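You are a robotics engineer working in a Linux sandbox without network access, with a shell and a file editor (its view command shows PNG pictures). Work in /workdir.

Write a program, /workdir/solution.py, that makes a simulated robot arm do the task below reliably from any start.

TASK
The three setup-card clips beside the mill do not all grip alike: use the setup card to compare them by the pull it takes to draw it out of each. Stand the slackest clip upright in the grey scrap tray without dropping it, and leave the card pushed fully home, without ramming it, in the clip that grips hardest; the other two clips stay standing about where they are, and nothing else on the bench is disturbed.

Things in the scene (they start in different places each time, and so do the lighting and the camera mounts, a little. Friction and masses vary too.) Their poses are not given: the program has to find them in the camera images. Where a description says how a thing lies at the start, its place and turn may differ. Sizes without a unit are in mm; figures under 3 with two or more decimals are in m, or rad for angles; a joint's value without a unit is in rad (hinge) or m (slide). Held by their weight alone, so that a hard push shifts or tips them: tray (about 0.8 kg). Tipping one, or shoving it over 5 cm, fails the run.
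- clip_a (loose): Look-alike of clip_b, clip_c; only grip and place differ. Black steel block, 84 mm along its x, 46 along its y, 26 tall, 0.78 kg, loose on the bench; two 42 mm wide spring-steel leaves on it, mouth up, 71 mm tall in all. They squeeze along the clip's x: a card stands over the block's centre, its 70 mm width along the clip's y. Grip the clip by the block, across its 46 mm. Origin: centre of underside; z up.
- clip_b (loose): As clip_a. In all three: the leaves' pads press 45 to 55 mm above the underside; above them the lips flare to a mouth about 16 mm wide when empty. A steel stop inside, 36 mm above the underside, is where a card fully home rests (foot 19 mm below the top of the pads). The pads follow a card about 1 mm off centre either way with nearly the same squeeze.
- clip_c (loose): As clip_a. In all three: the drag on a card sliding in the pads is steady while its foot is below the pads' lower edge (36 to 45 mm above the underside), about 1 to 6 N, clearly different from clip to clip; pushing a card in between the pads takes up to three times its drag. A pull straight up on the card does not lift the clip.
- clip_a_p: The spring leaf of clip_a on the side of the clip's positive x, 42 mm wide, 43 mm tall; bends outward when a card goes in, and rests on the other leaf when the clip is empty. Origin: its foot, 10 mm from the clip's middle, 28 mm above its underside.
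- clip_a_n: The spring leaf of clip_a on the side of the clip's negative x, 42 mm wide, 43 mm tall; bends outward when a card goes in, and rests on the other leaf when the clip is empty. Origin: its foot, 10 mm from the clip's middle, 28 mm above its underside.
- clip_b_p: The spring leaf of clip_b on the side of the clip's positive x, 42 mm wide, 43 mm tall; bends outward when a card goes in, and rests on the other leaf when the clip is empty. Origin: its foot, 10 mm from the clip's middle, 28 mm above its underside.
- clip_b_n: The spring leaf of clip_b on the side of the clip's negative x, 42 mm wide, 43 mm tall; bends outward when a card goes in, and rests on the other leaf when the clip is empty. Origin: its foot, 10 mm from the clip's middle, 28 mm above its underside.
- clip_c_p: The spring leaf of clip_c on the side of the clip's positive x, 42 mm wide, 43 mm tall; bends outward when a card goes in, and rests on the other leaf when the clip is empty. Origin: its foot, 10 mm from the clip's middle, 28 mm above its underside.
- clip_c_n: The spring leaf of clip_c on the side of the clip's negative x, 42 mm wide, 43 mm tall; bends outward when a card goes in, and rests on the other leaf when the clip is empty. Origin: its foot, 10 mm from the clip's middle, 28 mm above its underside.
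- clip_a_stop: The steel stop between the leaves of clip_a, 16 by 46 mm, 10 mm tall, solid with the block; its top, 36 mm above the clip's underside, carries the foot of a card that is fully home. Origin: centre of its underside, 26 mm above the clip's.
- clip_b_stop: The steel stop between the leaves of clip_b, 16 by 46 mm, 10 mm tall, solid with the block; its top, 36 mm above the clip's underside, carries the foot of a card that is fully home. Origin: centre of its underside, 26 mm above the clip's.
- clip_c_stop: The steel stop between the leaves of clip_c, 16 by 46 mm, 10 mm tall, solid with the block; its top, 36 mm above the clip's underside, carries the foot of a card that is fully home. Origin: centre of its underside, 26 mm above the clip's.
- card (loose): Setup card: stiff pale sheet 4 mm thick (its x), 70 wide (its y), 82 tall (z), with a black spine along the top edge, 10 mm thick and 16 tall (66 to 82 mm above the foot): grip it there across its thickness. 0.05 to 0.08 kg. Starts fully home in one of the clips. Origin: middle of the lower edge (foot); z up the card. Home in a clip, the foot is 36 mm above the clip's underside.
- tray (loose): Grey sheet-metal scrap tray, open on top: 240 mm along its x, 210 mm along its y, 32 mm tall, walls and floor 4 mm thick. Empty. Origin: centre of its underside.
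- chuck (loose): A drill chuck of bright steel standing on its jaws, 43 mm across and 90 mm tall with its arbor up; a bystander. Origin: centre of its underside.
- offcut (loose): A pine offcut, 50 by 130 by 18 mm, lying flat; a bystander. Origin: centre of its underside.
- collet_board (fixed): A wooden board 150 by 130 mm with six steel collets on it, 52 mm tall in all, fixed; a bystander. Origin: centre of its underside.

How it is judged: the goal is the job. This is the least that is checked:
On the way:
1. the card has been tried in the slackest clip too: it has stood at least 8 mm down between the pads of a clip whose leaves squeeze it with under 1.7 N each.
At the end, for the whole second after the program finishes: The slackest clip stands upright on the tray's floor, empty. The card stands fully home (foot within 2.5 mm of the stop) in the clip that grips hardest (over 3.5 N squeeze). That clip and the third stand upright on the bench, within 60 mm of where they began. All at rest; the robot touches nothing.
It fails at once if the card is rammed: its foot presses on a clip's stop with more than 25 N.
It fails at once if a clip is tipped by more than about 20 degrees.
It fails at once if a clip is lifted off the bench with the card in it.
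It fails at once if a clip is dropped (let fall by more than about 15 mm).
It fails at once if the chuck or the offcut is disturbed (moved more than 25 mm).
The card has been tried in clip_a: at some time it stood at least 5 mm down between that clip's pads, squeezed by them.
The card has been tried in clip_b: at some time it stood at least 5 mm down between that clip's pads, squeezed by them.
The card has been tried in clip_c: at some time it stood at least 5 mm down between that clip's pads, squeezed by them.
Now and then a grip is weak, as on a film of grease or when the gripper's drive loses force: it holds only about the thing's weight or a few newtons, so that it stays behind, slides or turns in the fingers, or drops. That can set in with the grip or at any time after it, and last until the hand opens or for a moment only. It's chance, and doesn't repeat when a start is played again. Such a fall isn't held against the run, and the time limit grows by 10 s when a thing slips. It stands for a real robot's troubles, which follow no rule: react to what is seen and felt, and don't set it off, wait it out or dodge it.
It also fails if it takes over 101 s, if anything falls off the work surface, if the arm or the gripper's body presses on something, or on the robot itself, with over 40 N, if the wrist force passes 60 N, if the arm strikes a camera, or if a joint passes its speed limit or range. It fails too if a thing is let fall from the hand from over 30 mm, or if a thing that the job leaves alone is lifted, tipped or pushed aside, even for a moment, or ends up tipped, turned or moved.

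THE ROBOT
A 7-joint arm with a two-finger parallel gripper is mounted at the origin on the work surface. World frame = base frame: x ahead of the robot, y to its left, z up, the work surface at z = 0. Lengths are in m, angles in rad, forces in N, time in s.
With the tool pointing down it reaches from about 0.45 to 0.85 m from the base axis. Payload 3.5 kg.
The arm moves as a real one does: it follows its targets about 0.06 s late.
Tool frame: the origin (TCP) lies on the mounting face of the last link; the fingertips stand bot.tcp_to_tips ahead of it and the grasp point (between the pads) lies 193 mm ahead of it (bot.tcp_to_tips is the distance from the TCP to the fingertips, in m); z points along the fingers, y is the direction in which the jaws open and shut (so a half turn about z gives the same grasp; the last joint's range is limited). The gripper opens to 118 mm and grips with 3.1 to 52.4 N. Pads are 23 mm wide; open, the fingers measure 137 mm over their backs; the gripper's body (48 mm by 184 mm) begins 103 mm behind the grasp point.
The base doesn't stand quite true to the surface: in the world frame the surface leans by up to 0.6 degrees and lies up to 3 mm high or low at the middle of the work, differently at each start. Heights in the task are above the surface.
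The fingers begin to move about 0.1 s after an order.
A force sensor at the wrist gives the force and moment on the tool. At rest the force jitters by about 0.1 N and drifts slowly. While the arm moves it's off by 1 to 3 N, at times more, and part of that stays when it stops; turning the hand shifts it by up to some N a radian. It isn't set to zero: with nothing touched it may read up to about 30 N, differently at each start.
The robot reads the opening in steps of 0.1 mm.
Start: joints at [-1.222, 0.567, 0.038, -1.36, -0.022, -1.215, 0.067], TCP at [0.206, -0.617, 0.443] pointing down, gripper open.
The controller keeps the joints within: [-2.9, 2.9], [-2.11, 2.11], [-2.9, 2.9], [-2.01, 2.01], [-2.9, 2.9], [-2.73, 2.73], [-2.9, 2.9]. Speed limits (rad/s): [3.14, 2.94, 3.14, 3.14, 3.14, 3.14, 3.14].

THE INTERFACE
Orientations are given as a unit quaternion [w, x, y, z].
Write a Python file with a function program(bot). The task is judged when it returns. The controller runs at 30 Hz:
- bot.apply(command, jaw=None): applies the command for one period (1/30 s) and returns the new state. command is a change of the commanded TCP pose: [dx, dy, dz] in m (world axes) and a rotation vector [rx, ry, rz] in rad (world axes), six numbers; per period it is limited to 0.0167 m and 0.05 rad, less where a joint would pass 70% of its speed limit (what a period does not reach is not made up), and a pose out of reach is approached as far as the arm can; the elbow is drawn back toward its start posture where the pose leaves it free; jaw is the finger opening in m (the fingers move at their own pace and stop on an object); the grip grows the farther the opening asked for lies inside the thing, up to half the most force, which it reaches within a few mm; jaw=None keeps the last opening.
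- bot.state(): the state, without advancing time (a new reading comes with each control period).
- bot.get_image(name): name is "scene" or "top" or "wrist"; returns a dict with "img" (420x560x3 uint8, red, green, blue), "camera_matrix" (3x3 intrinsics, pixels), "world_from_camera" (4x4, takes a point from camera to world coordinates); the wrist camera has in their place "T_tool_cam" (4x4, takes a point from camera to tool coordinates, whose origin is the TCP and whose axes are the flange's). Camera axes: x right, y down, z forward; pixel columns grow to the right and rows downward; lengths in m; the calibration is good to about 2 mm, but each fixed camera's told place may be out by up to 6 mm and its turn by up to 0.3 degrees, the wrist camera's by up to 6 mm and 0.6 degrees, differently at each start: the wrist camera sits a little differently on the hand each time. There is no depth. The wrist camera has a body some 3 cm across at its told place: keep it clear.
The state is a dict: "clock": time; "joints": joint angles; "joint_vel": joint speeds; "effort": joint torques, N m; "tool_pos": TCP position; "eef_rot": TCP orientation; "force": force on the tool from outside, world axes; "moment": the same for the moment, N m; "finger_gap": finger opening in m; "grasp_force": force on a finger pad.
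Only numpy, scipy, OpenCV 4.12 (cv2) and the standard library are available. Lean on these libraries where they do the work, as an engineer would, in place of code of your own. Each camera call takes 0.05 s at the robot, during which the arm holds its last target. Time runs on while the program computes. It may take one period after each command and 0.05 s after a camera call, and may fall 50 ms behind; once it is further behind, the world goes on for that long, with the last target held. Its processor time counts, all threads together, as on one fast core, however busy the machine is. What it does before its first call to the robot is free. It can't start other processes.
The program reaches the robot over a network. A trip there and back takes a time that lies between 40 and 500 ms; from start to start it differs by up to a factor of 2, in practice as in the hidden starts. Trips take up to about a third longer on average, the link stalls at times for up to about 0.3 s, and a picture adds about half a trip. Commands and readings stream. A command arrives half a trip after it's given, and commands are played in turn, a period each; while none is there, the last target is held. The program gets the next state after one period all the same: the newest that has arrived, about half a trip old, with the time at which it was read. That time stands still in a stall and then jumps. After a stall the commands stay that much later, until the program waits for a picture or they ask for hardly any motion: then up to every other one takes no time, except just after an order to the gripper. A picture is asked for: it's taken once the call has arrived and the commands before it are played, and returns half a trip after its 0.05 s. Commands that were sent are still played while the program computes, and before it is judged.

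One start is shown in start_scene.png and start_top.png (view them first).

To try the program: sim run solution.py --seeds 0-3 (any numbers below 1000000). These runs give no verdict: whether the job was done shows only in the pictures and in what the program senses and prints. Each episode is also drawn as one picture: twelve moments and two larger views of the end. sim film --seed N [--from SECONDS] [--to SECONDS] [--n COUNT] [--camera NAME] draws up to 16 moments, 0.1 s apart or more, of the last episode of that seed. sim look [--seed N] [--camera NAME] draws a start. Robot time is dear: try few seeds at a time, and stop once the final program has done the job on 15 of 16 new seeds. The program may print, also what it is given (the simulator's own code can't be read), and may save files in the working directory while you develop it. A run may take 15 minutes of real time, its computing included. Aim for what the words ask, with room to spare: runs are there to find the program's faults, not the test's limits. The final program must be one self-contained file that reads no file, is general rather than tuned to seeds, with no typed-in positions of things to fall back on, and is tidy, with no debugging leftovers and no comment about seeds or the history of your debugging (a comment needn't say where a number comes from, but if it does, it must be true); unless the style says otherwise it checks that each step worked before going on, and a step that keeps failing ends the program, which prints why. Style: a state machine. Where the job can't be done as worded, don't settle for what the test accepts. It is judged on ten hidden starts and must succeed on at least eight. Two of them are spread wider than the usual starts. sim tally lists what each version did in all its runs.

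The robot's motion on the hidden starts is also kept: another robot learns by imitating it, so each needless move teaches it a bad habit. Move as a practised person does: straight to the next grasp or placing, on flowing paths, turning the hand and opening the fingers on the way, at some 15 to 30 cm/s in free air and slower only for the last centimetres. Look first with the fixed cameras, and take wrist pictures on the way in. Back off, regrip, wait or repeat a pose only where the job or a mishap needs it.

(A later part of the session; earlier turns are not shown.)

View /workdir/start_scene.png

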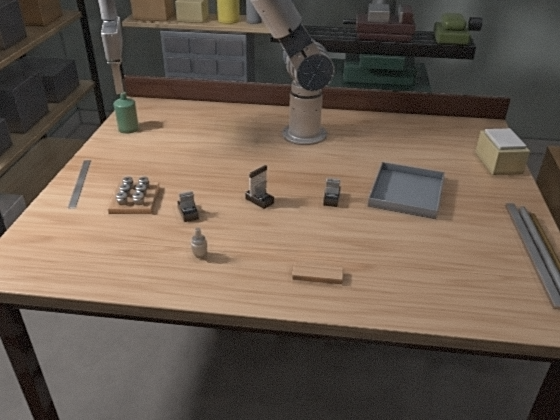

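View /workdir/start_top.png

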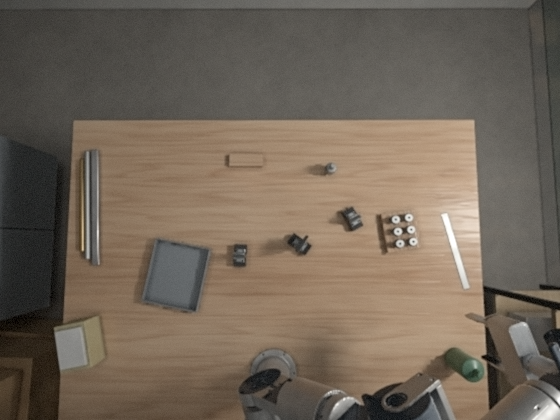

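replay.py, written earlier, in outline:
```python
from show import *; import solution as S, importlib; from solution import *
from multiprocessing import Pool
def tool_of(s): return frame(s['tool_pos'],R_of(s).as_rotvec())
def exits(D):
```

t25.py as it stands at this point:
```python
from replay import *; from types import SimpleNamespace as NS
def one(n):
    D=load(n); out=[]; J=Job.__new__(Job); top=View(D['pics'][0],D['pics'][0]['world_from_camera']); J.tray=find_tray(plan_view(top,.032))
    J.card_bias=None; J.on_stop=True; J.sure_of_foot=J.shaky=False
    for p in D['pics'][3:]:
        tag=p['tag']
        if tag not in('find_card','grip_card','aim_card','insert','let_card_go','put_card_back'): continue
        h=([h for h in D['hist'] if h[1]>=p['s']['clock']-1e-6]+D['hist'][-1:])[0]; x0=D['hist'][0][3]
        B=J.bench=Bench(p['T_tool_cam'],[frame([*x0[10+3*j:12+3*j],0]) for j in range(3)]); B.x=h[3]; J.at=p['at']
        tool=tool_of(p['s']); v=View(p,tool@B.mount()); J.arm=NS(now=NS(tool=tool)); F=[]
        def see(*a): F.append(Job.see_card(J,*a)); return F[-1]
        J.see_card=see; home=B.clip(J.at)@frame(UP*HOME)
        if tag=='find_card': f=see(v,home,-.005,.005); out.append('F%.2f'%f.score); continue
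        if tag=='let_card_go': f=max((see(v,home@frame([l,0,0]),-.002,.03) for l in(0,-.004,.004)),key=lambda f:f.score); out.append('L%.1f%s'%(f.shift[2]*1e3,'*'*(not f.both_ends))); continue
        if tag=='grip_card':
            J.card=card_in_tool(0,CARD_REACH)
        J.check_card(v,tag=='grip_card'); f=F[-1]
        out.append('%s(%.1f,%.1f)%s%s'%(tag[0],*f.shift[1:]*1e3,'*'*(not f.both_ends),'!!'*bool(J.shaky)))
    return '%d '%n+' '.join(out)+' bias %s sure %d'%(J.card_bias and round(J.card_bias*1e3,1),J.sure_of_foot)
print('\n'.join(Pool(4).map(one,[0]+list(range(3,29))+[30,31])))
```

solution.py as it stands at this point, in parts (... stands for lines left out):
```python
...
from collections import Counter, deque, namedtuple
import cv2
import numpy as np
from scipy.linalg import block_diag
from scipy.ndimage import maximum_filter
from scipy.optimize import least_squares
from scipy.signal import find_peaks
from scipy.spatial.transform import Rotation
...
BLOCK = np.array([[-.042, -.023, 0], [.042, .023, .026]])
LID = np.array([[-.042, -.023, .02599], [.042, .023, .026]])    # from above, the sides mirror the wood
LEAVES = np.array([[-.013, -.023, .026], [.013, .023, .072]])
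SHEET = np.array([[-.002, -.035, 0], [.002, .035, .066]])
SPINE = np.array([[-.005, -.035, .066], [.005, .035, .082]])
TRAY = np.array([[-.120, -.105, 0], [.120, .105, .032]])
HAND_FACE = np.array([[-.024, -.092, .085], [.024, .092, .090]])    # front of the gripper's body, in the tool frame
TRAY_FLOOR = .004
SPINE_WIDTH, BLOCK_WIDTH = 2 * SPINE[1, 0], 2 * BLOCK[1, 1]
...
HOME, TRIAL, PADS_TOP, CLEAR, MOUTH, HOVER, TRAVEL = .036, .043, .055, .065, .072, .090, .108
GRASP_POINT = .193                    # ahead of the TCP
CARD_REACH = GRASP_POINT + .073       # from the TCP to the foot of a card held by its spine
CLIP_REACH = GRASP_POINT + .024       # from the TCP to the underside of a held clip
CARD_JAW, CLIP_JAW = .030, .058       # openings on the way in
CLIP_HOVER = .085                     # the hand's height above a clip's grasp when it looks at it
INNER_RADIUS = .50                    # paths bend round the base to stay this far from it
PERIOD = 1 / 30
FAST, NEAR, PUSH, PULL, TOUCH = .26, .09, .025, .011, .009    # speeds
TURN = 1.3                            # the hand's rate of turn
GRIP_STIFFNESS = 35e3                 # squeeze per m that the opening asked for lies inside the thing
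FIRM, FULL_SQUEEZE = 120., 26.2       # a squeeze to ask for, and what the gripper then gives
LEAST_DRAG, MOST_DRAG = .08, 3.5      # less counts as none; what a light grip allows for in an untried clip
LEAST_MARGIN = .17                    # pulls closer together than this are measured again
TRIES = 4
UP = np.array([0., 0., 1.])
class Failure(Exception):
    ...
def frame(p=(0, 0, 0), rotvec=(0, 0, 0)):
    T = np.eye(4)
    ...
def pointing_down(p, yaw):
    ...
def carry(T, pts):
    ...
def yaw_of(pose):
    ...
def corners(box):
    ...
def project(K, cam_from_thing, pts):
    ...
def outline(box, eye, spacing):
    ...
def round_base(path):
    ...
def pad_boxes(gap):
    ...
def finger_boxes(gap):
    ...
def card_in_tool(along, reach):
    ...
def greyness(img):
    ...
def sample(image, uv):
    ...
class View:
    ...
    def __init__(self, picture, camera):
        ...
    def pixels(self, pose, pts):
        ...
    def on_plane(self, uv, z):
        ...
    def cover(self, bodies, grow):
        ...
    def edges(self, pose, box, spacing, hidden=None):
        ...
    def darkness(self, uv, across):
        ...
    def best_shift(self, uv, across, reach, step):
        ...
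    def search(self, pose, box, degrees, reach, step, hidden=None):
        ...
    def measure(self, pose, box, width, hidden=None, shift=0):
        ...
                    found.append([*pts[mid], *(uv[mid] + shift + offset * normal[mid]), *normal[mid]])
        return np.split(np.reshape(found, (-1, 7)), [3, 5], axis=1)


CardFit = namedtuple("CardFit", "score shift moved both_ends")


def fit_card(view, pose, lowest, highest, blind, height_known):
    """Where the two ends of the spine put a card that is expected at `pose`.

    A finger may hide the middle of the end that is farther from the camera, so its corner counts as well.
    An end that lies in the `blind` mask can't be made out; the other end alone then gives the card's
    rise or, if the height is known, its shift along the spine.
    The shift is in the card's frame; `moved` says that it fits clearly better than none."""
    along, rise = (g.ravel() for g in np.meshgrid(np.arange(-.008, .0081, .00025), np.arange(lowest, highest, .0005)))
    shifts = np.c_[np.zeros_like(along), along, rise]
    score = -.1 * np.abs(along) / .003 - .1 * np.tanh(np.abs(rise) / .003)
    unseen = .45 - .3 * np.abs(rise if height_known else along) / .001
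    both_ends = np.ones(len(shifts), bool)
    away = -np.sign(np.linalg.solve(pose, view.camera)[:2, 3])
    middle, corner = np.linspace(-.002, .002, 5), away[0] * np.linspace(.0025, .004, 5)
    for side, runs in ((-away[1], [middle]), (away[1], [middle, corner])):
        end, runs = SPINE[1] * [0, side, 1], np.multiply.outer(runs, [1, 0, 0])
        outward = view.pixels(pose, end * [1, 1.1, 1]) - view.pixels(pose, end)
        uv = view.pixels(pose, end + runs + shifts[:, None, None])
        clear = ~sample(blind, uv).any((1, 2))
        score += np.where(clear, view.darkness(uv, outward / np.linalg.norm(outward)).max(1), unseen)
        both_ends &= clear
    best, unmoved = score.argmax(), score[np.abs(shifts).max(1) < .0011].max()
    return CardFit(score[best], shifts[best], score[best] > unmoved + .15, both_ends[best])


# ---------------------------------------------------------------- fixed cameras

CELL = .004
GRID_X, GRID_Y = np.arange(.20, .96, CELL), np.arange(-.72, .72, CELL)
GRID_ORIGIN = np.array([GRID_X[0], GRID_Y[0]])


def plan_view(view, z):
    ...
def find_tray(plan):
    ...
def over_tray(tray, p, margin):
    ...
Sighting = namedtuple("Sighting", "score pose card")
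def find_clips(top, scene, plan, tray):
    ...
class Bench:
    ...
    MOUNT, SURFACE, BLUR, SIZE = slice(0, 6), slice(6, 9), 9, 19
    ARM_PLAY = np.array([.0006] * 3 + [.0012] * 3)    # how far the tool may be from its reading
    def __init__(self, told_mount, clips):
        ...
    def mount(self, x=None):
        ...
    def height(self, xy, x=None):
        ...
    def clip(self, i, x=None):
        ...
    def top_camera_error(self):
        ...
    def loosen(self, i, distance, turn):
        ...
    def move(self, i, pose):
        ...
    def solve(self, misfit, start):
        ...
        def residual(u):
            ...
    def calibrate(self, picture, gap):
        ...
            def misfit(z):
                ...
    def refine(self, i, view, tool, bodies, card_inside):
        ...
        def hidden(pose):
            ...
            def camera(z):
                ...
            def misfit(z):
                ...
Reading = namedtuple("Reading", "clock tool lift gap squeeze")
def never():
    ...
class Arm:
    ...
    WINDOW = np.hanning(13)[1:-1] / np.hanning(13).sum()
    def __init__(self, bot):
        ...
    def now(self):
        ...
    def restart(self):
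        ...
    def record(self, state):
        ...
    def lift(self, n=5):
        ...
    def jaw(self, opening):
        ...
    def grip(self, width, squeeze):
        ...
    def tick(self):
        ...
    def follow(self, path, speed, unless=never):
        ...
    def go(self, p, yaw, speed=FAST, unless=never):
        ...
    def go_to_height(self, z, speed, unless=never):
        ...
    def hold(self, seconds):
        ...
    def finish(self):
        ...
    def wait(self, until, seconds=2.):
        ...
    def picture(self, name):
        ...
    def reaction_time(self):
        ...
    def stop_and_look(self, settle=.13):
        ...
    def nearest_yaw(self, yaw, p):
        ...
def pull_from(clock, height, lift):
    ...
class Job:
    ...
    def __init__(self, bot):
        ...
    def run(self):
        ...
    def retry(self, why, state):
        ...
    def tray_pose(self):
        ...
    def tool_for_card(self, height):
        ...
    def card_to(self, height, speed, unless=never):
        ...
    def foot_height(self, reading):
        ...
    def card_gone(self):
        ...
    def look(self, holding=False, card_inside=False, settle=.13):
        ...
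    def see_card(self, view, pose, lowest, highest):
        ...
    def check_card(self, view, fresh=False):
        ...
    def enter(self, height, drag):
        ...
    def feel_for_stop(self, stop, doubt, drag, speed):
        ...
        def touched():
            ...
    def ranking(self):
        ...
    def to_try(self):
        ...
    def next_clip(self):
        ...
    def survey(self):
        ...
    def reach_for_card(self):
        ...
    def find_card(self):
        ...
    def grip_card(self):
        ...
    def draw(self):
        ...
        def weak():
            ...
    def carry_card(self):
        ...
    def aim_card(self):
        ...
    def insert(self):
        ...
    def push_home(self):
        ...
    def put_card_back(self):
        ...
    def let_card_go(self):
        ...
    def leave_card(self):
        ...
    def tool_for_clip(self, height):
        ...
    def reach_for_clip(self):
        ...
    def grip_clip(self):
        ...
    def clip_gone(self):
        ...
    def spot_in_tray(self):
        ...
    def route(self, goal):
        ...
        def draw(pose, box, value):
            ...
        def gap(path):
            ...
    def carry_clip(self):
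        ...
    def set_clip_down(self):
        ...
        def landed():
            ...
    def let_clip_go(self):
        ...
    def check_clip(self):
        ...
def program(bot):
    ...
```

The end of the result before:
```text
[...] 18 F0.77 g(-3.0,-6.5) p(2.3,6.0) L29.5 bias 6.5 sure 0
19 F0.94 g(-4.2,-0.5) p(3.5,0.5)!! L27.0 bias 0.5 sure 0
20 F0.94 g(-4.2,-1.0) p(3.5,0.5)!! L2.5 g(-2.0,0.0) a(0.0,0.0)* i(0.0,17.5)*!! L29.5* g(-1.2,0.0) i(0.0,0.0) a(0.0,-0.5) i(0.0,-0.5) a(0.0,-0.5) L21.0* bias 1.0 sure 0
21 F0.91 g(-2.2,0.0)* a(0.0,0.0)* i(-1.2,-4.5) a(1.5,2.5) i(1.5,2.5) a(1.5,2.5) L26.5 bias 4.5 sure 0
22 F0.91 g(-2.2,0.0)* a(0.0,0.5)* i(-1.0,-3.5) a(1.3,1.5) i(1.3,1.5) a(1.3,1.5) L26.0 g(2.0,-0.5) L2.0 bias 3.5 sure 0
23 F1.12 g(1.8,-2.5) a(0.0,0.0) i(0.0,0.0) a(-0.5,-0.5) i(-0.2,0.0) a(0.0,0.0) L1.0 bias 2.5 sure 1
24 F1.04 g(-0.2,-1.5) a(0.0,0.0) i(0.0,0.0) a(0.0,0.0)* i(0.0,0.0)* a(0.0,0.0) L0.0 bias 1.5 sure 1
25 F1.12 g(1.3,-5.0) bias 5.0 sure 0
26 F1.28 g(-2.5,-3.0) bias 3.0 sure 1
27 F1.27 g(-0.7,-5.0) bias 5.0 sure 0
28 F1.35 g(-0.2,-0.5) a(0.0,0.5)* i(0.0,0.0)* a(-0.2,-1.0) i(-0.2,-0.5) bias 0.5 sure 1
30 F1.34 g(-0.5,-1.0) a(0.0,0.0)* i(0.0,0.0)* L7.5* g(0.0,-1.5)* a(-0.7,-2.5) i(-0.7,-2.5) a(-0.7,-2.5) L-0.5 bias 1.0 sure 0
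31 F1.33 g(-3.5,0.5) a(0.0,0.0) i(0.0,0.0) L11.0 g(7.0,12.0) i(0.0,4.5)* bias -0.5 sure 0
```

```bash
cd /workdir && cat > t27.py <<'E'
from replay import *; from types import SimpleNamespace as NS
# truth set: pictures of a held card with its as-seen pose
def one(n):
    D=load(n); out=[]; J=Job.__new__(Job); top=View(D['pics'][0],D['pics'][0]['world_from_camera']); J.tray=find_tray(plan_view(top,.032))
    J.card_bias=None; J.on_stop=True; J.sure_of_foot=J.shaky=False
    for k,p in enumerate(D['pics']):
        tag=p['tag']
        if tag not in('find_card','grip_card','aim_card','insert','let_card_go','put_card_back'): continue
        h=([h for h in D['hist'] if h[1]>=p['s']['clock']-1e-6]+D['hist'][-1:])[0]; x0=D['hist'][0][3]
        B=J.bench=Bench(p['T_tool_cam'],[frame([*x0[10+3*j:12+3*j],0]) for j in range(3)]); B.x=h[3]; J.at=p['at']
        tool=tool_of(p['s']); v=View(p,tool@B.mount()); J.arm=NS(now=NS(tool=tool))
        if tag in('find_card','let_card_go'): pose=B.clip(J.at)@frame(UP*HOME)
        else:
            if tag=='grip_card': J.card=card_in_tool(0,CARD_REACH)
            J.check_card(v,tag=='grip_card'); pose=tool@J.card
        out.append(dict(n=n,k=k,tag=tag,p={q:p[q] for q in('img','camera_matrix')},cam=tool@B.mount(),tool=tool,pose=pose@frame(-UP*(J.card_bias or 0)),bench=B,at=J.at,tray=J.tray,gap=p['s']['finger_gap']))
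    return out
R=sum(Pool(4).map(one,[0]+list(range(3,29))+[30,31]),[]); pickle.dump(R,open('cards.pkl','wb'))
cols=[];seen=set()
for r in R:
    if r['tag'] in('grip_card','aim_card') and r['n'] not in(17,18,19,20) and (r['n'],r['at']) not in seen:
        seen.add((r['n'],r['at'])); v=View(r['p'],r['cam']); s=np.sign(np.linalg.solve(r['pose'],r['cam'])[:2,3])
        x,y=np.meshgrid(np.linspace(.009,-.009,24)*s[0],np.linspace(.06,-.045,300)*s[1])
        uv=v.pixels(r['pose'],np.stack([x,y,0*x+.082],-1)).astype(np.float32)
        c=(255*(cv2.remap(v.img,uv,None,cv2.INTER_LINEAR)[...,::-1]/255)**.7).astype(np.uint8); c[[71,271],:3]=(0,0,255); c[:,-1]=0; cols.append(c)
while len(cols)%36: cols.append(0*cols[0])
cv2.imwrite('m.png',cv2.resize(np.vstack([np.hstack(cols[k:k+36]) for k in range(0,len(cols),36)]),None,fx=2,fy=2))
E
python3 t27.py
```

View /workdir/m.png

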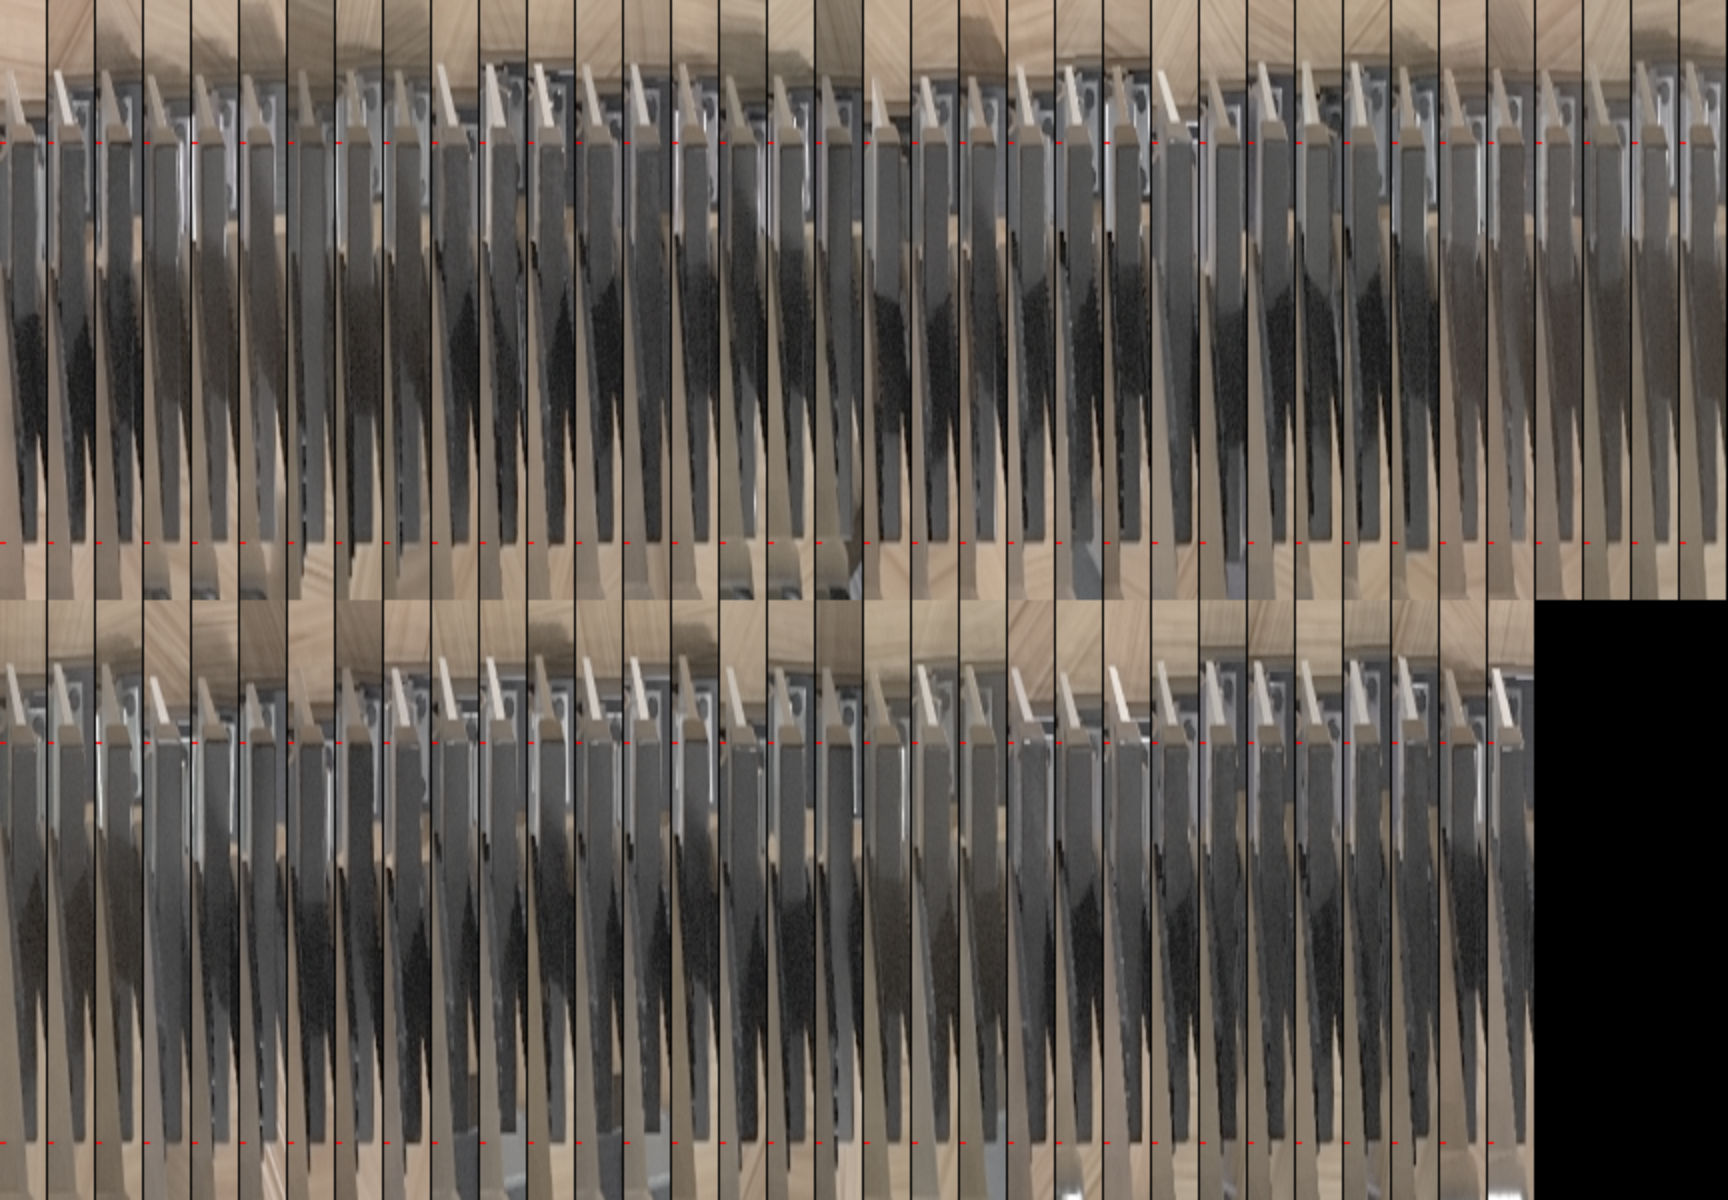

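```bash
cd /workdir && cp solution.py sol_tmp.py && python3 - <<'E'
s=open('solution.py').read()
a=s.index("def fit_card("); b=s.index("# ---------------------------------------------------------------- fixed cameras")
s=s[:a]+'''def fit_card(view, pose, lowest, highest, blind, height_known):
    """Where the two ends of the spine put a card that is expected at `pose`.

    The front end, under the camera, shows its upper and its lower edge. Of the rear end a finger may
    leave only a corner in sight, and in the `blind` mask it can't be made out at all; the front end
    alone then gives the card's rise or, if the height is known, its shift along the spine.
    The shift is in the card's frame; `moved` says that it fits clearly better than none."""
    along, rise = (g.ravel() for g in np.meshgrid(np.arange(-.008, .0081, .00025), np.arange(lowest, highest, .0005)))
    shifts = np.c_[np.zeros_like(along), along, rise]
    side, front = np.sign(np.linalg.solve(pose, view.camera)[:2, 3])

    def edge(x, end, z):
        pts = np.array([[side * x, end * SPINE[1, 1], z] for x in np.linspace(*x, 5)])
        outward = view.pixels(pose, pts[0] * [1, 1.1, 1]) - view.pixels(pose, pts[0])
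        uv = view.pixels(pose, pts + shifts[:, None])
        return view.darkness(uv, outward / np.linalg.norm(outward)), ~sample(blind, uv).any(-1)

    bottom, top = SPINE[:, 2]
    upper, lower = edge((-.002, .002), front, top)[0], edge((-.001, .001), front, bottom)[0]
    (middle, _), (corner, clear) = edge((-.002, .002), -front, top), edge((-.004, -.0025), -front, top)
    unseen = .45 - .3 * np.abs(rise if height_known else along) / .001
    score = upper + .7 * lower + np.where(clear, np.maximum(middle, corner), unseen)
    score -= .1 * np.abs(along) / .003 + .1 * np.tanh(np.abs(rise) / .003)
    best, unmoved = score.argmax(), score[np.abs(shifts).max(1) < .0011].max()
    return CardFit(score[best], shifts[best], score[best] > unmoved + .15, clear[best])


'''+s[b:]
open('solution.py','w').write(s)
E
cat > t28.py <<'E'
import sys,pickle,importlib; from replay import *; from types import SimpleNamespace as NS
M=importlib.import_module(sys.argv[1]); R=[r for r in pickle.load(open('cards.pkl','rb')) if r['tag'] in('grip_card','aim_card','insert') and r['n'] not in(17,18,19,20) and not(r['n']==31 and r['k']>6) and not (r['n']==10 and r['k']>4)]
def one(r):
    J=M.Job.__new__(M.Job); J.bench,J.at,J.tray,J.card_bias,J.on_stop,J.arm=r['bench'],r['at'],r['tray'],None,False,NS(now=NS(tool=r['tool']))
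    v=View(r['p'],r['cam']); o=[]
    for d in(0,-.015,-.007,.007,.02):
        f=J.see_card(v,r['pose']@frame(-UP*d),-.025,.035); o.append((f.shift[1]*1e3,(f.shift[2]-d)*1e3,f.moved,f.both_ends,f.score))
    return o
A=np.array(Pool(4).map(one,R),float)
print(len(R),'false alarms',A[:,0,2].sum(),'missed',(1-A[:,1:,2]).sum(0),'gross',(np.abs(A[:,:,1])>6).sum(0),'rms',np.sqrt((np.minimum(abs(A[...,1]),6)**2).mean()).round(2),'score',np.percentile(A[:,0,4],[0,10,50,90]))
for r,a in zip(R,A):
    if a[0,2] or (abs(a[:,1])>4).any() or not a[1:,2].all(): print(r['n'],r['k'],r['tag'],*['(%.1f,%.1f)%s%s'%(q[0],q[1],'*'*int(1-q[3]),'!'*int(q[2])) for q in a])
E
python3 t28.py sol_tmp | head -1; python3 t28.py solution; python3 t25.py
```

```text
139 false alarms 0.0 missed [0. 0. 1. 2.] gross [0 0 0 0 0] rms 0.85 score [0.9 1.  1.3 1.4]
139 false alarms 0.0 missed [3. 0. 0. 0.] gross [0 0 0 0 0] rms 0.9 score [1.  1.2 1.4 1.5]
7 6 insert (0.0,0.0)* (0.0,0.5)* (0.0,0.5)*! (0.0,0.5)*! (0.0,0.5)*!
7 9 aim_card (0.0,0.0)* (0.0,0.0)* (0.0,0.5)*! (0.0,0.0)*! (0.0,0.0)*!
24 7 aim_card (0.0,0.0)* (0.0,0.5)* (0.0,0.5)*! (0.0,0.5)*! (0.0,0.5)*!
0 F1.49 g(3.5,-1.5) a(0.0,0.0) i(0.0,0.0) a(0.0,0.0) i(0.0,0.0) a(0.0,0.0) bias 1.5 sure 1
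3 F1.15 g(-1.0,0.0) a(0.0,0.0) i(0.0,0.0) a(0.0,0.0) i(-0.2,-0.5) a(-0.2,-0.5) bias -0.0 sure 1
4 F1.13 g(0.3,-2.5) a(0.0,0.0) i(0.0,0.0) a(0.0,0.0) i(0.0,0.0) a(0.0,0.0) g(0.3,2.0) bias 2.5 sure 0
5 F1.56 g(-2.0,-2.0) a(-0.2,0.0) i(0.0,0.0) a(-0.2,0.0) i(0.0,0.0) a(0.0,0.0) i(0.0,0.0) a(-0.2,0.0) bias 2.0 sure 1
6 F1.44 g(-3.0,-1.5) a(-0.2,-0.5) i(-0.2,-0.5) a(0.0,-0.5) i(0.0,-0.5) a(0.0,-0.5) i(-0.2,-1.0) a(0.0,-0.5) i(0.0,-0.5) a(0.0,-0.5) bias 1.5 sure 1
7 F1.27 g(-1.5,0.0)* a(0.0,0.0)* i(0.0,0.0)* a(0.0,0.0)* i(0.0,0.0)* a(0.0,0.0)* bias None sure 1
8 F1.58 g(0.5,-0.5) a(0.0,0.0) i(0.0,0.0) a(0.0,0.0) i(0.0,0.0) a(0.0,0.0) bias 0.5 sure 1
9 F1.48 g(-3.2,-1.0) a(0.0,0.0)* i(0.0,0.0) a(0.3,0.0) i(0.0,0.0) a(0.0,0.0)* bias 1.0 sure 1
10 F1.53 g(1.8,-3.5) a(0.0,-3.5)* g(0.0,5.5)* a(-2.0,-5.0)!! i(0.0,0.0)!! a(0.5,0.5)!! i(0.8,1.0)!! a(0.5,0.5)!! bias 3.5 sure 0
11 F1.27 g(-4.2,-2.5) a(-1.2,-5.0)!! g(-2.5,0.0) a(0.3,2.5) i(0.3,2.5) a(0.3,2.5) i(0.0,1.5)* a(-0.2,2.0) bias 2.5 sure 0
12 F1.06 g(-1.0,-0.5) a(0.0,0.0) i(0.0,0.0) a(0.0,0.0) i(0.0,0.0) a(0.0,0.0) bias 0.5 sure 1
13 F1.15 g(-1.7,-2.0) a(0.0,0.0) i(0.0,0.0) a(0.0,0.0) i(0.0,0.0) a(0.0,0.0) L2.0 bias 2.0 sure 1
14 F1.17 g(-4.5,-2.5) a(0.0,0.0) i(0.0,0.0) a(0.3,0.0) i(0.0,0.0) a(0.0,0.0) L1.5 bias 2.5 sure 1
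15 F1.30 g(1.8,-3.0) a(1.0,1.5) i(1.0,1.5) p(0.5,-3.5)!! L8.5 g(0.8,-1.5) i(0.0,0.0) a(0.0,0.0) i(0.0,0.0) a(0.0,0.0) L2.5 bias 3.0 sure 0
16 F1.49 g(2.8,-2.5) a(0.0,0.0) i(0.0,0.0) a(-0.2,0.0) i(-0.2,0.0) a(0.0,0.0) L0.0 bias 2.5 sure 1
17 F1.12 g(-4.0,-1.5) a(6.8,-24.0)!! i(3.5,0.0)!! L0.0 g(0.0,12.5)* L25.5* bias 1.5 sure 0
18 F0.81 g(5.0,6.0) p(3.0,10.5)!! L29.5 bias -6.0 sure 0
19 F1.11 g(-4.2,-0.5) p(1.5,-2.5)!! L25.5 bias 0.5 sure 0
20 F1.10 g(-4.2,-1.0) p(1.5,-2.5)!! L0.5 g(-4.0,-3.0) a(0.8,1.0) i(0.0,13.5)*!! L29.5* g(-1.2,0.0) i(0.0,0.0) a(-0.5,-1.0) i(-0.2,-1.0) a(-0.2,-1.0) L21.5* bias 1.0 sure 0
21 F1.18 g(-2.2,0.0)* a(0.0,0.0)* i(-0.2,-2.5) a(0.3,0.0) i(0.3,0.0) a(0.3,0.0) L24.5 bias 2.5 sure 1
22 F1.18 g(-2.2,0.0)* a(0.0,0.0)* i(-0.2,-2.5) a(0.3,0.0) i(0.3,0.0) a(0.3,0.0) L25.0 g(2.0,-1.5) L1.0 bias 2.5 sure 0
23 F1.36 g(1.8,-2.5) a(0.0,0.0) i(0.0,0.0) a(0.0,0.0) i(-0.2,0.0) a(0.0,0.0) L1.0 bias 2.5 sure 1
24 F1.11 g(-0.2,-1.5) a(-0.2,-0.5) i(-0.2,-0.5) a(0.0,0.0)* i(0.0,0.0)* a(-0.2,-0.5) L0.0 bias 1.5 sure 1
25 F1.33 g(1.5,-4.5) bias 4.5 sure 0
26 F1.51 g(-2.7,-3.5) bias 3.5 sure 1
27 F1.52 g(-0.2,-4.0) bias 4.0 sure 1
28 F1.52 g(-1.0,-1.5) a(0.0,0.0)* i(0.0,0.0)* a(-0.2,-1.0) i(0.0,-0.5) bias 1.5 sure 1
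30 F1.51 g(-1.0,-1.5) a(0.0,0.0)* i(0.0,0.0)* L8.0* g(0.0,-3.0)* a(-0.5,0.0) i(-0.5,0.0) a(-0.5,0.0) L-0.5 bias 1.5 sure 0
31 F1.44 g(-4.0,0.0) a(0.0,0.0) i(0.0,0.0) L23.0 g(7.3,13.0) i(0.0,4.5)* bias -0.0 sure 0
```

```bash
cd /workdir && python3 t27.py && cat > t29.py <<'E'
from replay import *; from types import SimpleNamespace as NS
ims=[]
for r in pickle.load(open('cards.pkl','rb')):
    if (r['n']==31 and r['k']>6) or (r['n'] in(19,20,22,15) and r['tag'] in('put_card_back','let_card_go')) or (r['n'],r['k'])==(20,9):
        J=Job.__new__(Job); J.bench,J.at,J.tray,J.card_bias,J.on_stop,J.arm=r['bench'],r['at'],r['tray'],None,False,NS(now=NS(tool=r['tool']))
        v=View(r['p'],r['cam']); pose=r['pose']; Z=2
        if r['tag']=='let_card_go': f,pose=max(((J.see_card(v,pose@frame([l,0,0]),-.002,.03),pose@frame([l,0,0])) for l in(0,-.004,.004)),key=lambda f:f[0].score); pose=pose@frame(f.shift)
        else: f=J.see_card(v,pose,-.025,.035)
        im=cv2.resize((255*(v.img[...,::-1]/255.)**.6).astype(np.uint8),None,fx=Z,fy=Z,interpolation=cv2.INTER_CUBIC)
        for q in corners(SPINE)[1::2]: cv2.circle(im,tuple(((v.pixels(pose,q)+.5)*Z).astype(int)),2,(0,0,255),-1)
        im=im[160*Z:,265*Z:385*Z].copy(); cv2.putText(im,'%d %s %.2f %.0f'%(r['n'],r['tag'],f.score,f.shift[2]*1e3),(3,15),0,.5,(0,255,255)); ims.append(im)
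while len(ims)%8: ims.append(0*ims[0])
cv2.imwrite('m.png',np.vstack([np.hstack(ims[k:k+8]) for k in range(0,len(ims),8)]))
E
python3 t29.py
```

View /workdir/m.png

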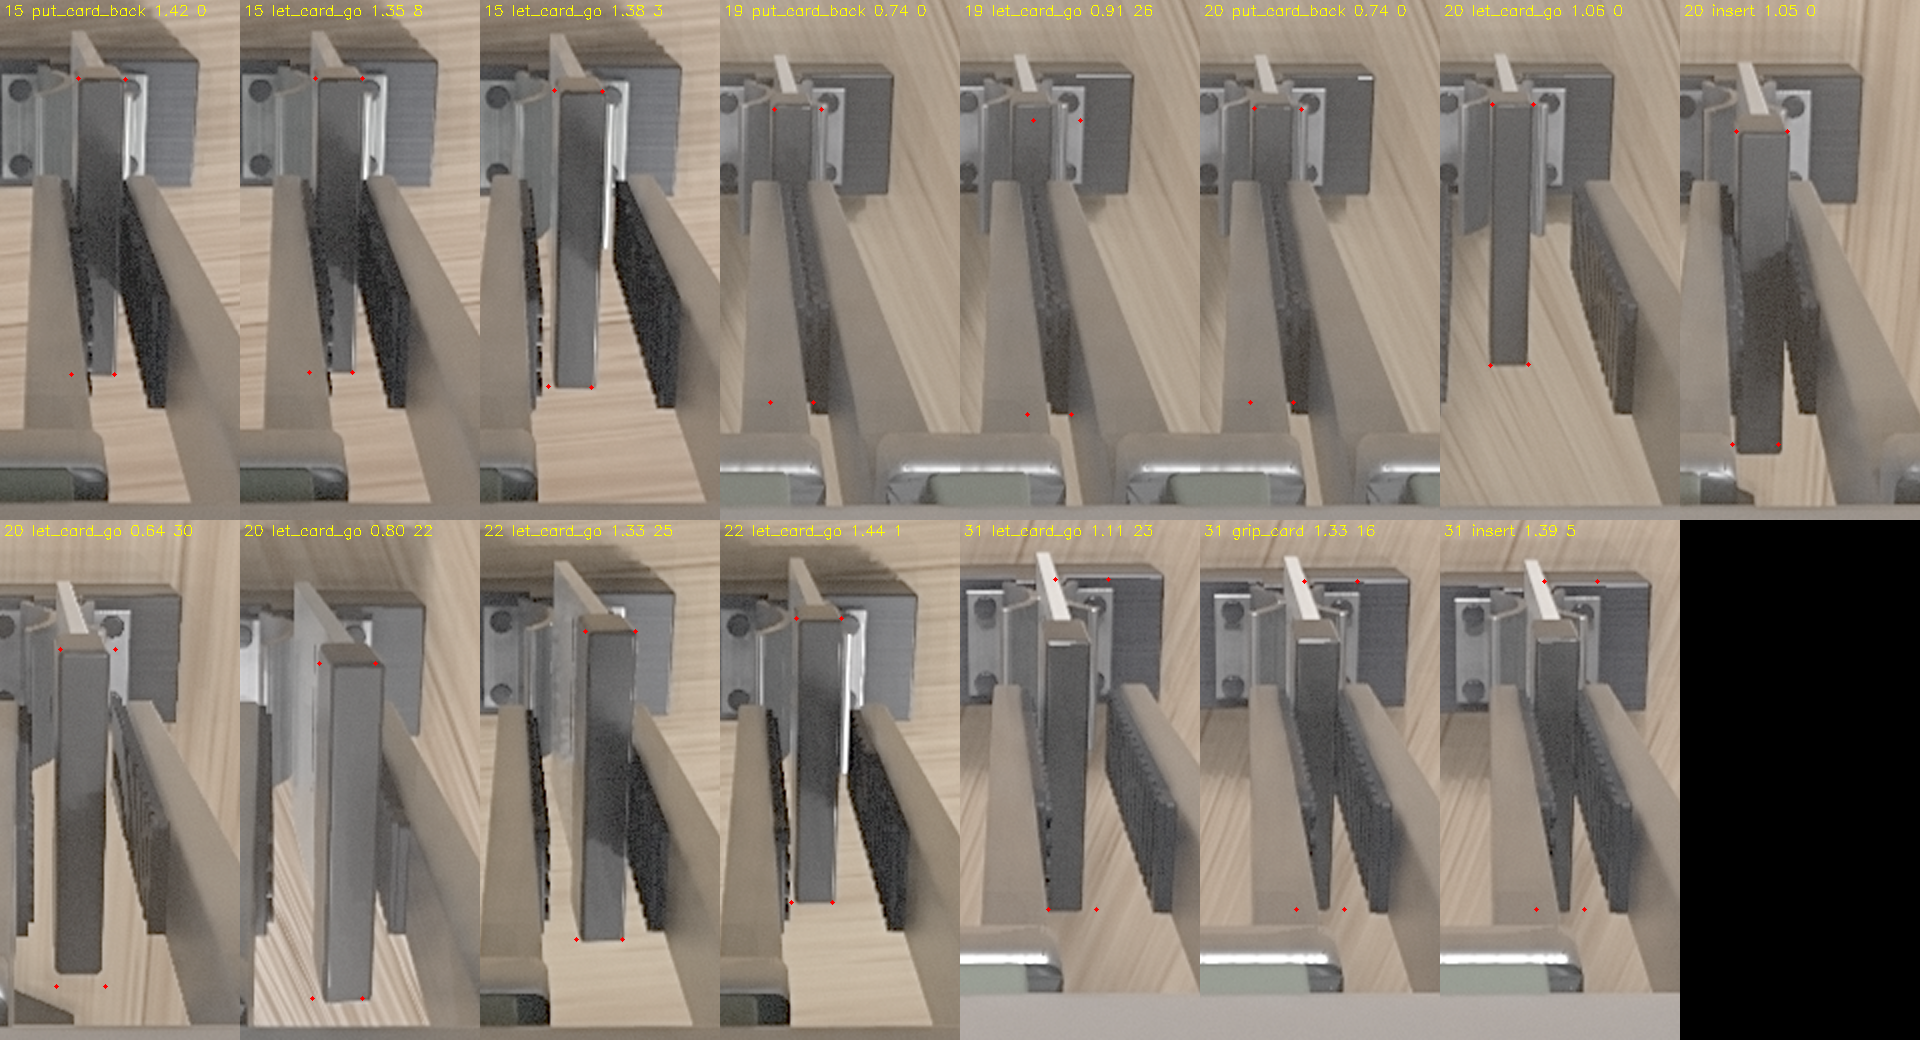

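```bash
cd /workdir && python3 - <<'E'
s=open('solution.py').read()
def rep(a,b):
    global s
    assert s.count(a)==1,a
    s=s.replace(a,b)
rep('''    score = upper + .7 * lower + np.where(clear, np.maximum(middle, corner), unseen)
''','''    face = np.array([[x, front * y, top] for x in (-.002, .002) for y in np.linspace(.021, .033, 6)])
    patchy = sample(view.woodness, view.pixels(pose, face + shifts[:, None])).std(-1)
    score = upper + .7 * lower - 1.5 * patchy + np.where(clear, np.maximum(middle, corner), unseen)
''')
rep('''    The front end, under the camera, shows its upper and its lower edge. Of the rear end a finger may
    leave only a corner in sight, and in the `blind` mask it can't be made out at all; the front end
    alone then gives the card's rise or, if the height is known, its shift along the spine.
''','''    The front end, under the camera, shows its upper and lower edge and an even top face. Of the rear end
    a finger may leave only a corner in sight, and in the `blind` mask it can't be made out at all; the
    front end alone then gives the card's rise or, if the height is known, its shift along the spine.
''')
open('solution.py','w').write(s)
E
python3 t28.py solution; python3 t25.py; python3 t27.py; python3 t29.py
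cat > t30.py <<'E'
from replay import *; from types import SimpleNamespace as NS; import time
e=[];c=[]
for r in pickle.load(open('cards.pkl','rb')):
    if r['tag']=='find_card':
        J=Job.__new__(Job); J.bench,J.at,J.tray,J.card_bias,J.on_stop,J.arm=r['bench'],r['at'],r['tray'],None,True,NS(now=NS(tool=r['tool'])); v=View(r['p'],r['cam'])
        c.append(J.see_card(v,r['pose'],-.005,.005).score); t=time.process_time(); J.see_card(v,r['pose'],-.025,.035); t=time.process_time()-t
for n in range(13,17):
  for n in [n]+([23,24,30] if n==13 else []):
    D=load(n)
    for p in D['pics']:
        if p['tag']=='grip_clip':
            h=[h for h in D['hist'] if h[0]=='grip_clip'][0]; B=Bench(p['T_tool_cam'],[frame([*D['hist'][0][3][10+3*j:12+3*j],0]) for j in range(3)]); B.x=h[3]; v=View(p,tool_of(p['s'])@B.mount())
            e.append(fit_card(v,B.clip(p['at'])@frame(UP*HOME,UP*np.pi/2),-.005,.005,np.zeros((420,560),np.uint8),True).score)
np.set_printoptions(precision=2); print(np.sort(c),np.array(e),t)
E
python3 t30.py
```

View /workdir/m.png

```text
139 false alarms 0.0 missed [0. 0. 0. 0.] gross [0 0 0 0 0] rms 0.58 score [0.9 1.1 1.3 1.5]
0 F1.45 g(3.5,-1.5) a(0.0,0.0) i(0.0,0.0) a(0.0,0.0) i(0.0,0.0) a(0.0,0.0) bias 1.5 sure 1
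3 F1.10 g(-1.0,0.0) a(0.0,0.0) i(-0.2,-0.5) a(0.0,0.0) i(-0.2,-0.5) a(-0.2,-0.5) bias -0.0 sure 1
4 F1.09 g(0.3,-2.5) a(0.0,0.0) i(0.0,0.0) a(0.0,0.0) i(0.0,0.0) a(0.0,0.0) g(0.3,2.0) bias 2.5 sure 0
5 F1.51 g(-2.0,-2.0) a(-0.2,0.0) i(0.0,0.0) a(0.0,0.0) i(0.0,0.0) a(0.0,0.0) i(0.0,0.0) a(-0.2,0.0) bias 2.0 sure 1
6 F1.41 g(-3.0,-1.5) a(-0.2,-0.5) i(-0.2,-0.5) a(0.0,-0.5) i(0.0,-0.5) a(0.0,-0.5) i(-0.2,-1.0) a(0.0,-0.5) i(0.0,-0.5) a(0.0,-0.5) bias 1.5 sure 1
7 F1.21 g(-1.5,0.0)* a(0.0,0.0)* i(0.0,0.0)* a(0.0,0.0)* i(0.0,0.0)* a(0.0,0.0)* bias None sure 1
8 F1.52 g(0.5,-0.5) a(0.0,0.0) i(0.0,0.0) a(0.0,0.0) i(0.0,0.0) a(0.0,0.0) bias 0.5 sure 1
9 F1.45 g(-3.2,-1.0) a(0.0,0.0)* i(0.0,0.0) a(0.0,0.0) i(0.0,0.0) a(0.0,0.0)* bias 1.0 sure 1
10 F1.48 g(1.8,-3.5) a(0.0,-3.5)* g(0.0,5.5)* a(-2.0,-5.0)!! i(0.0,0.0)!! a(0.8,1.0)!! i(0.8,1.0)!! a(0.5,0.5)!! bias 3.5 sure 0
11 F1.25 g(-4.2,-2.5) a(-1.2,-5.0)!! g(-2.5,0.0) a(0.3,2.5) i(0.3,2.5) a(0.3,2.5) i(0.0,1.5)* a(-0.2,2.0) bias 2.5 sure 0
12 F1.02 g(-1.0,-0.5) a(0.0,0.0) i(0.0,0.0) a(0.0,0.0) i(0.0,0.0) a(0.0,0.0) bias 0.5 sure 1
13 F1.08 g(-1.7,-2.0) a(0.0,0.0) i(0.0,0.0) a(0.0,0.0) i(0.0,0.0) a(0.0,0.0) L2.0 bias 2.0 sure 1
14 F1.13 g(-4.5,-2.5) a(0.0,0.0) i(0.0,0.0) a(0.0,0.0) i(0.0,0.0) a(0.0,0.0) L1.5 bias 2.5 sure 1
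15 F1.26 g(1.8,-3.0) a(1.0,1.5) i(1.0,1.5) p(0.5,-3.5)!! L8.5 g(0.8,-1.5) i(0.0,0.0) a(0.0,0.0) i(0.0,0.0) a(0.0,0.0) L2.5 bias 3.0 sure 0
16 F1.45 g(2.8,-2.5) a(0.0,0.0) i(0.0,0.0) a(-0.2,0.0) i(-0.2,0.0) a(-0.2,0.0) L0.0 bias 2.5 sure 1
17 F1.06 g(-4.0,-1.5) a(0.0,4.5)*!! i(0.0,3.0)*!! L0.0 g(0.0,12.5)* L25.5* bias 1.5 sure 0
18 F0.38 g(-5.2,0.0) p(2.8,-3.0)!! L21.5 bias -0.0 sure 0
19 F1.06 g(-4.2,-0.5) p(1.5,-2.5)!! L25.0 bias 0.5 sure 0
20 F1.03 g(-4.2,-1.0) p(1.5,-2.5)!! L0.5 g(-4.0,-3.0) a(0.8,1.0) i(0.0,13.5)*!! L29.5* g(-1.2,0.0) i(0.0,0.0) a(-0.5,-1.0) i(-0.2,-1.0) a(-0.2,-1.0) L21.5* bias 1.0 sure 0
21 F1.11 g(-2.2,0.0)* a(0.0,0.0)* i(-0.2,-2.5) a(0.3,0.0) i(0.3,0.0) a(0.3,0.0) L24.5 bias 2.5 sure 1
22 F1.11 g(-2.2,0.0)* a(0.0,0.0)* i(-0.2,-2.5) a(0.3,0.0) i(0.3,0.0) a(0.3,0.0) L25.0 g(2.0,-1.5) L1.0 bias 2.5 sure 0
23 F1.30 g(1.8,-2.5) a(0.0,0.0) i(0.0,0.0) a(0.0,0.0) i(-0.5,-0.5) a(0.0,0.0) L1.0 bias 2.5 sure 1
24 F1.04 g(-0.2,-1.5) a(-0.2,-0.5) i(-0.2,-0.5) a(0.0,0.0)* i(0.0,0.0)* a(-0.2,-0.5) L0.0 bias 1.5 sure 1
25 F1.28 g(1.5,-4.5) bias 4.5 sure 0
26 F1.46 g(-2.7,-3.5) bias 3.5 sure 1
27 F1.48 g(-0.2,-4.0) bias 4.0 sure 1
28 F1.45 g(-1.0,-1.5) a(0.0,0.0)* i(0.0,0.0)* a(-0.2,-1.0) i(0.0,-0.5) bias 1.5 sure 1
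30 F1.43 g(-1.0,-1.5) a(0.0,0.0)* i(0.0,0.0)* L8.0* g(0.0,-3.0)* a(-0.5,0.0) i(-0.5,0.0) a(-0.5,0.0) L-0.5 bias 1.5 sure 0
31 F1.39 g(-4.0,0.0) a(0.0,0.0) i(0.0,0.0) L17.5 g(7.3,13.0) i(0.0,4.5)* bias -0.0 sure 0
[0.38 1.02 1.03 1.04 1.06 1.06 1.08 1.09 1.1  1.11 1.11 1.13 1.21 1.25 1.26 1.28 1.3  1.39 1.41 1.43 1.45 1.45 1.45 1.45 1.46 1.48 1.48 1.51 1.52] [-0.06 -0.11 -0.2   0.01 -0.24 -0.02  0.27] 0.024078067000000036
```

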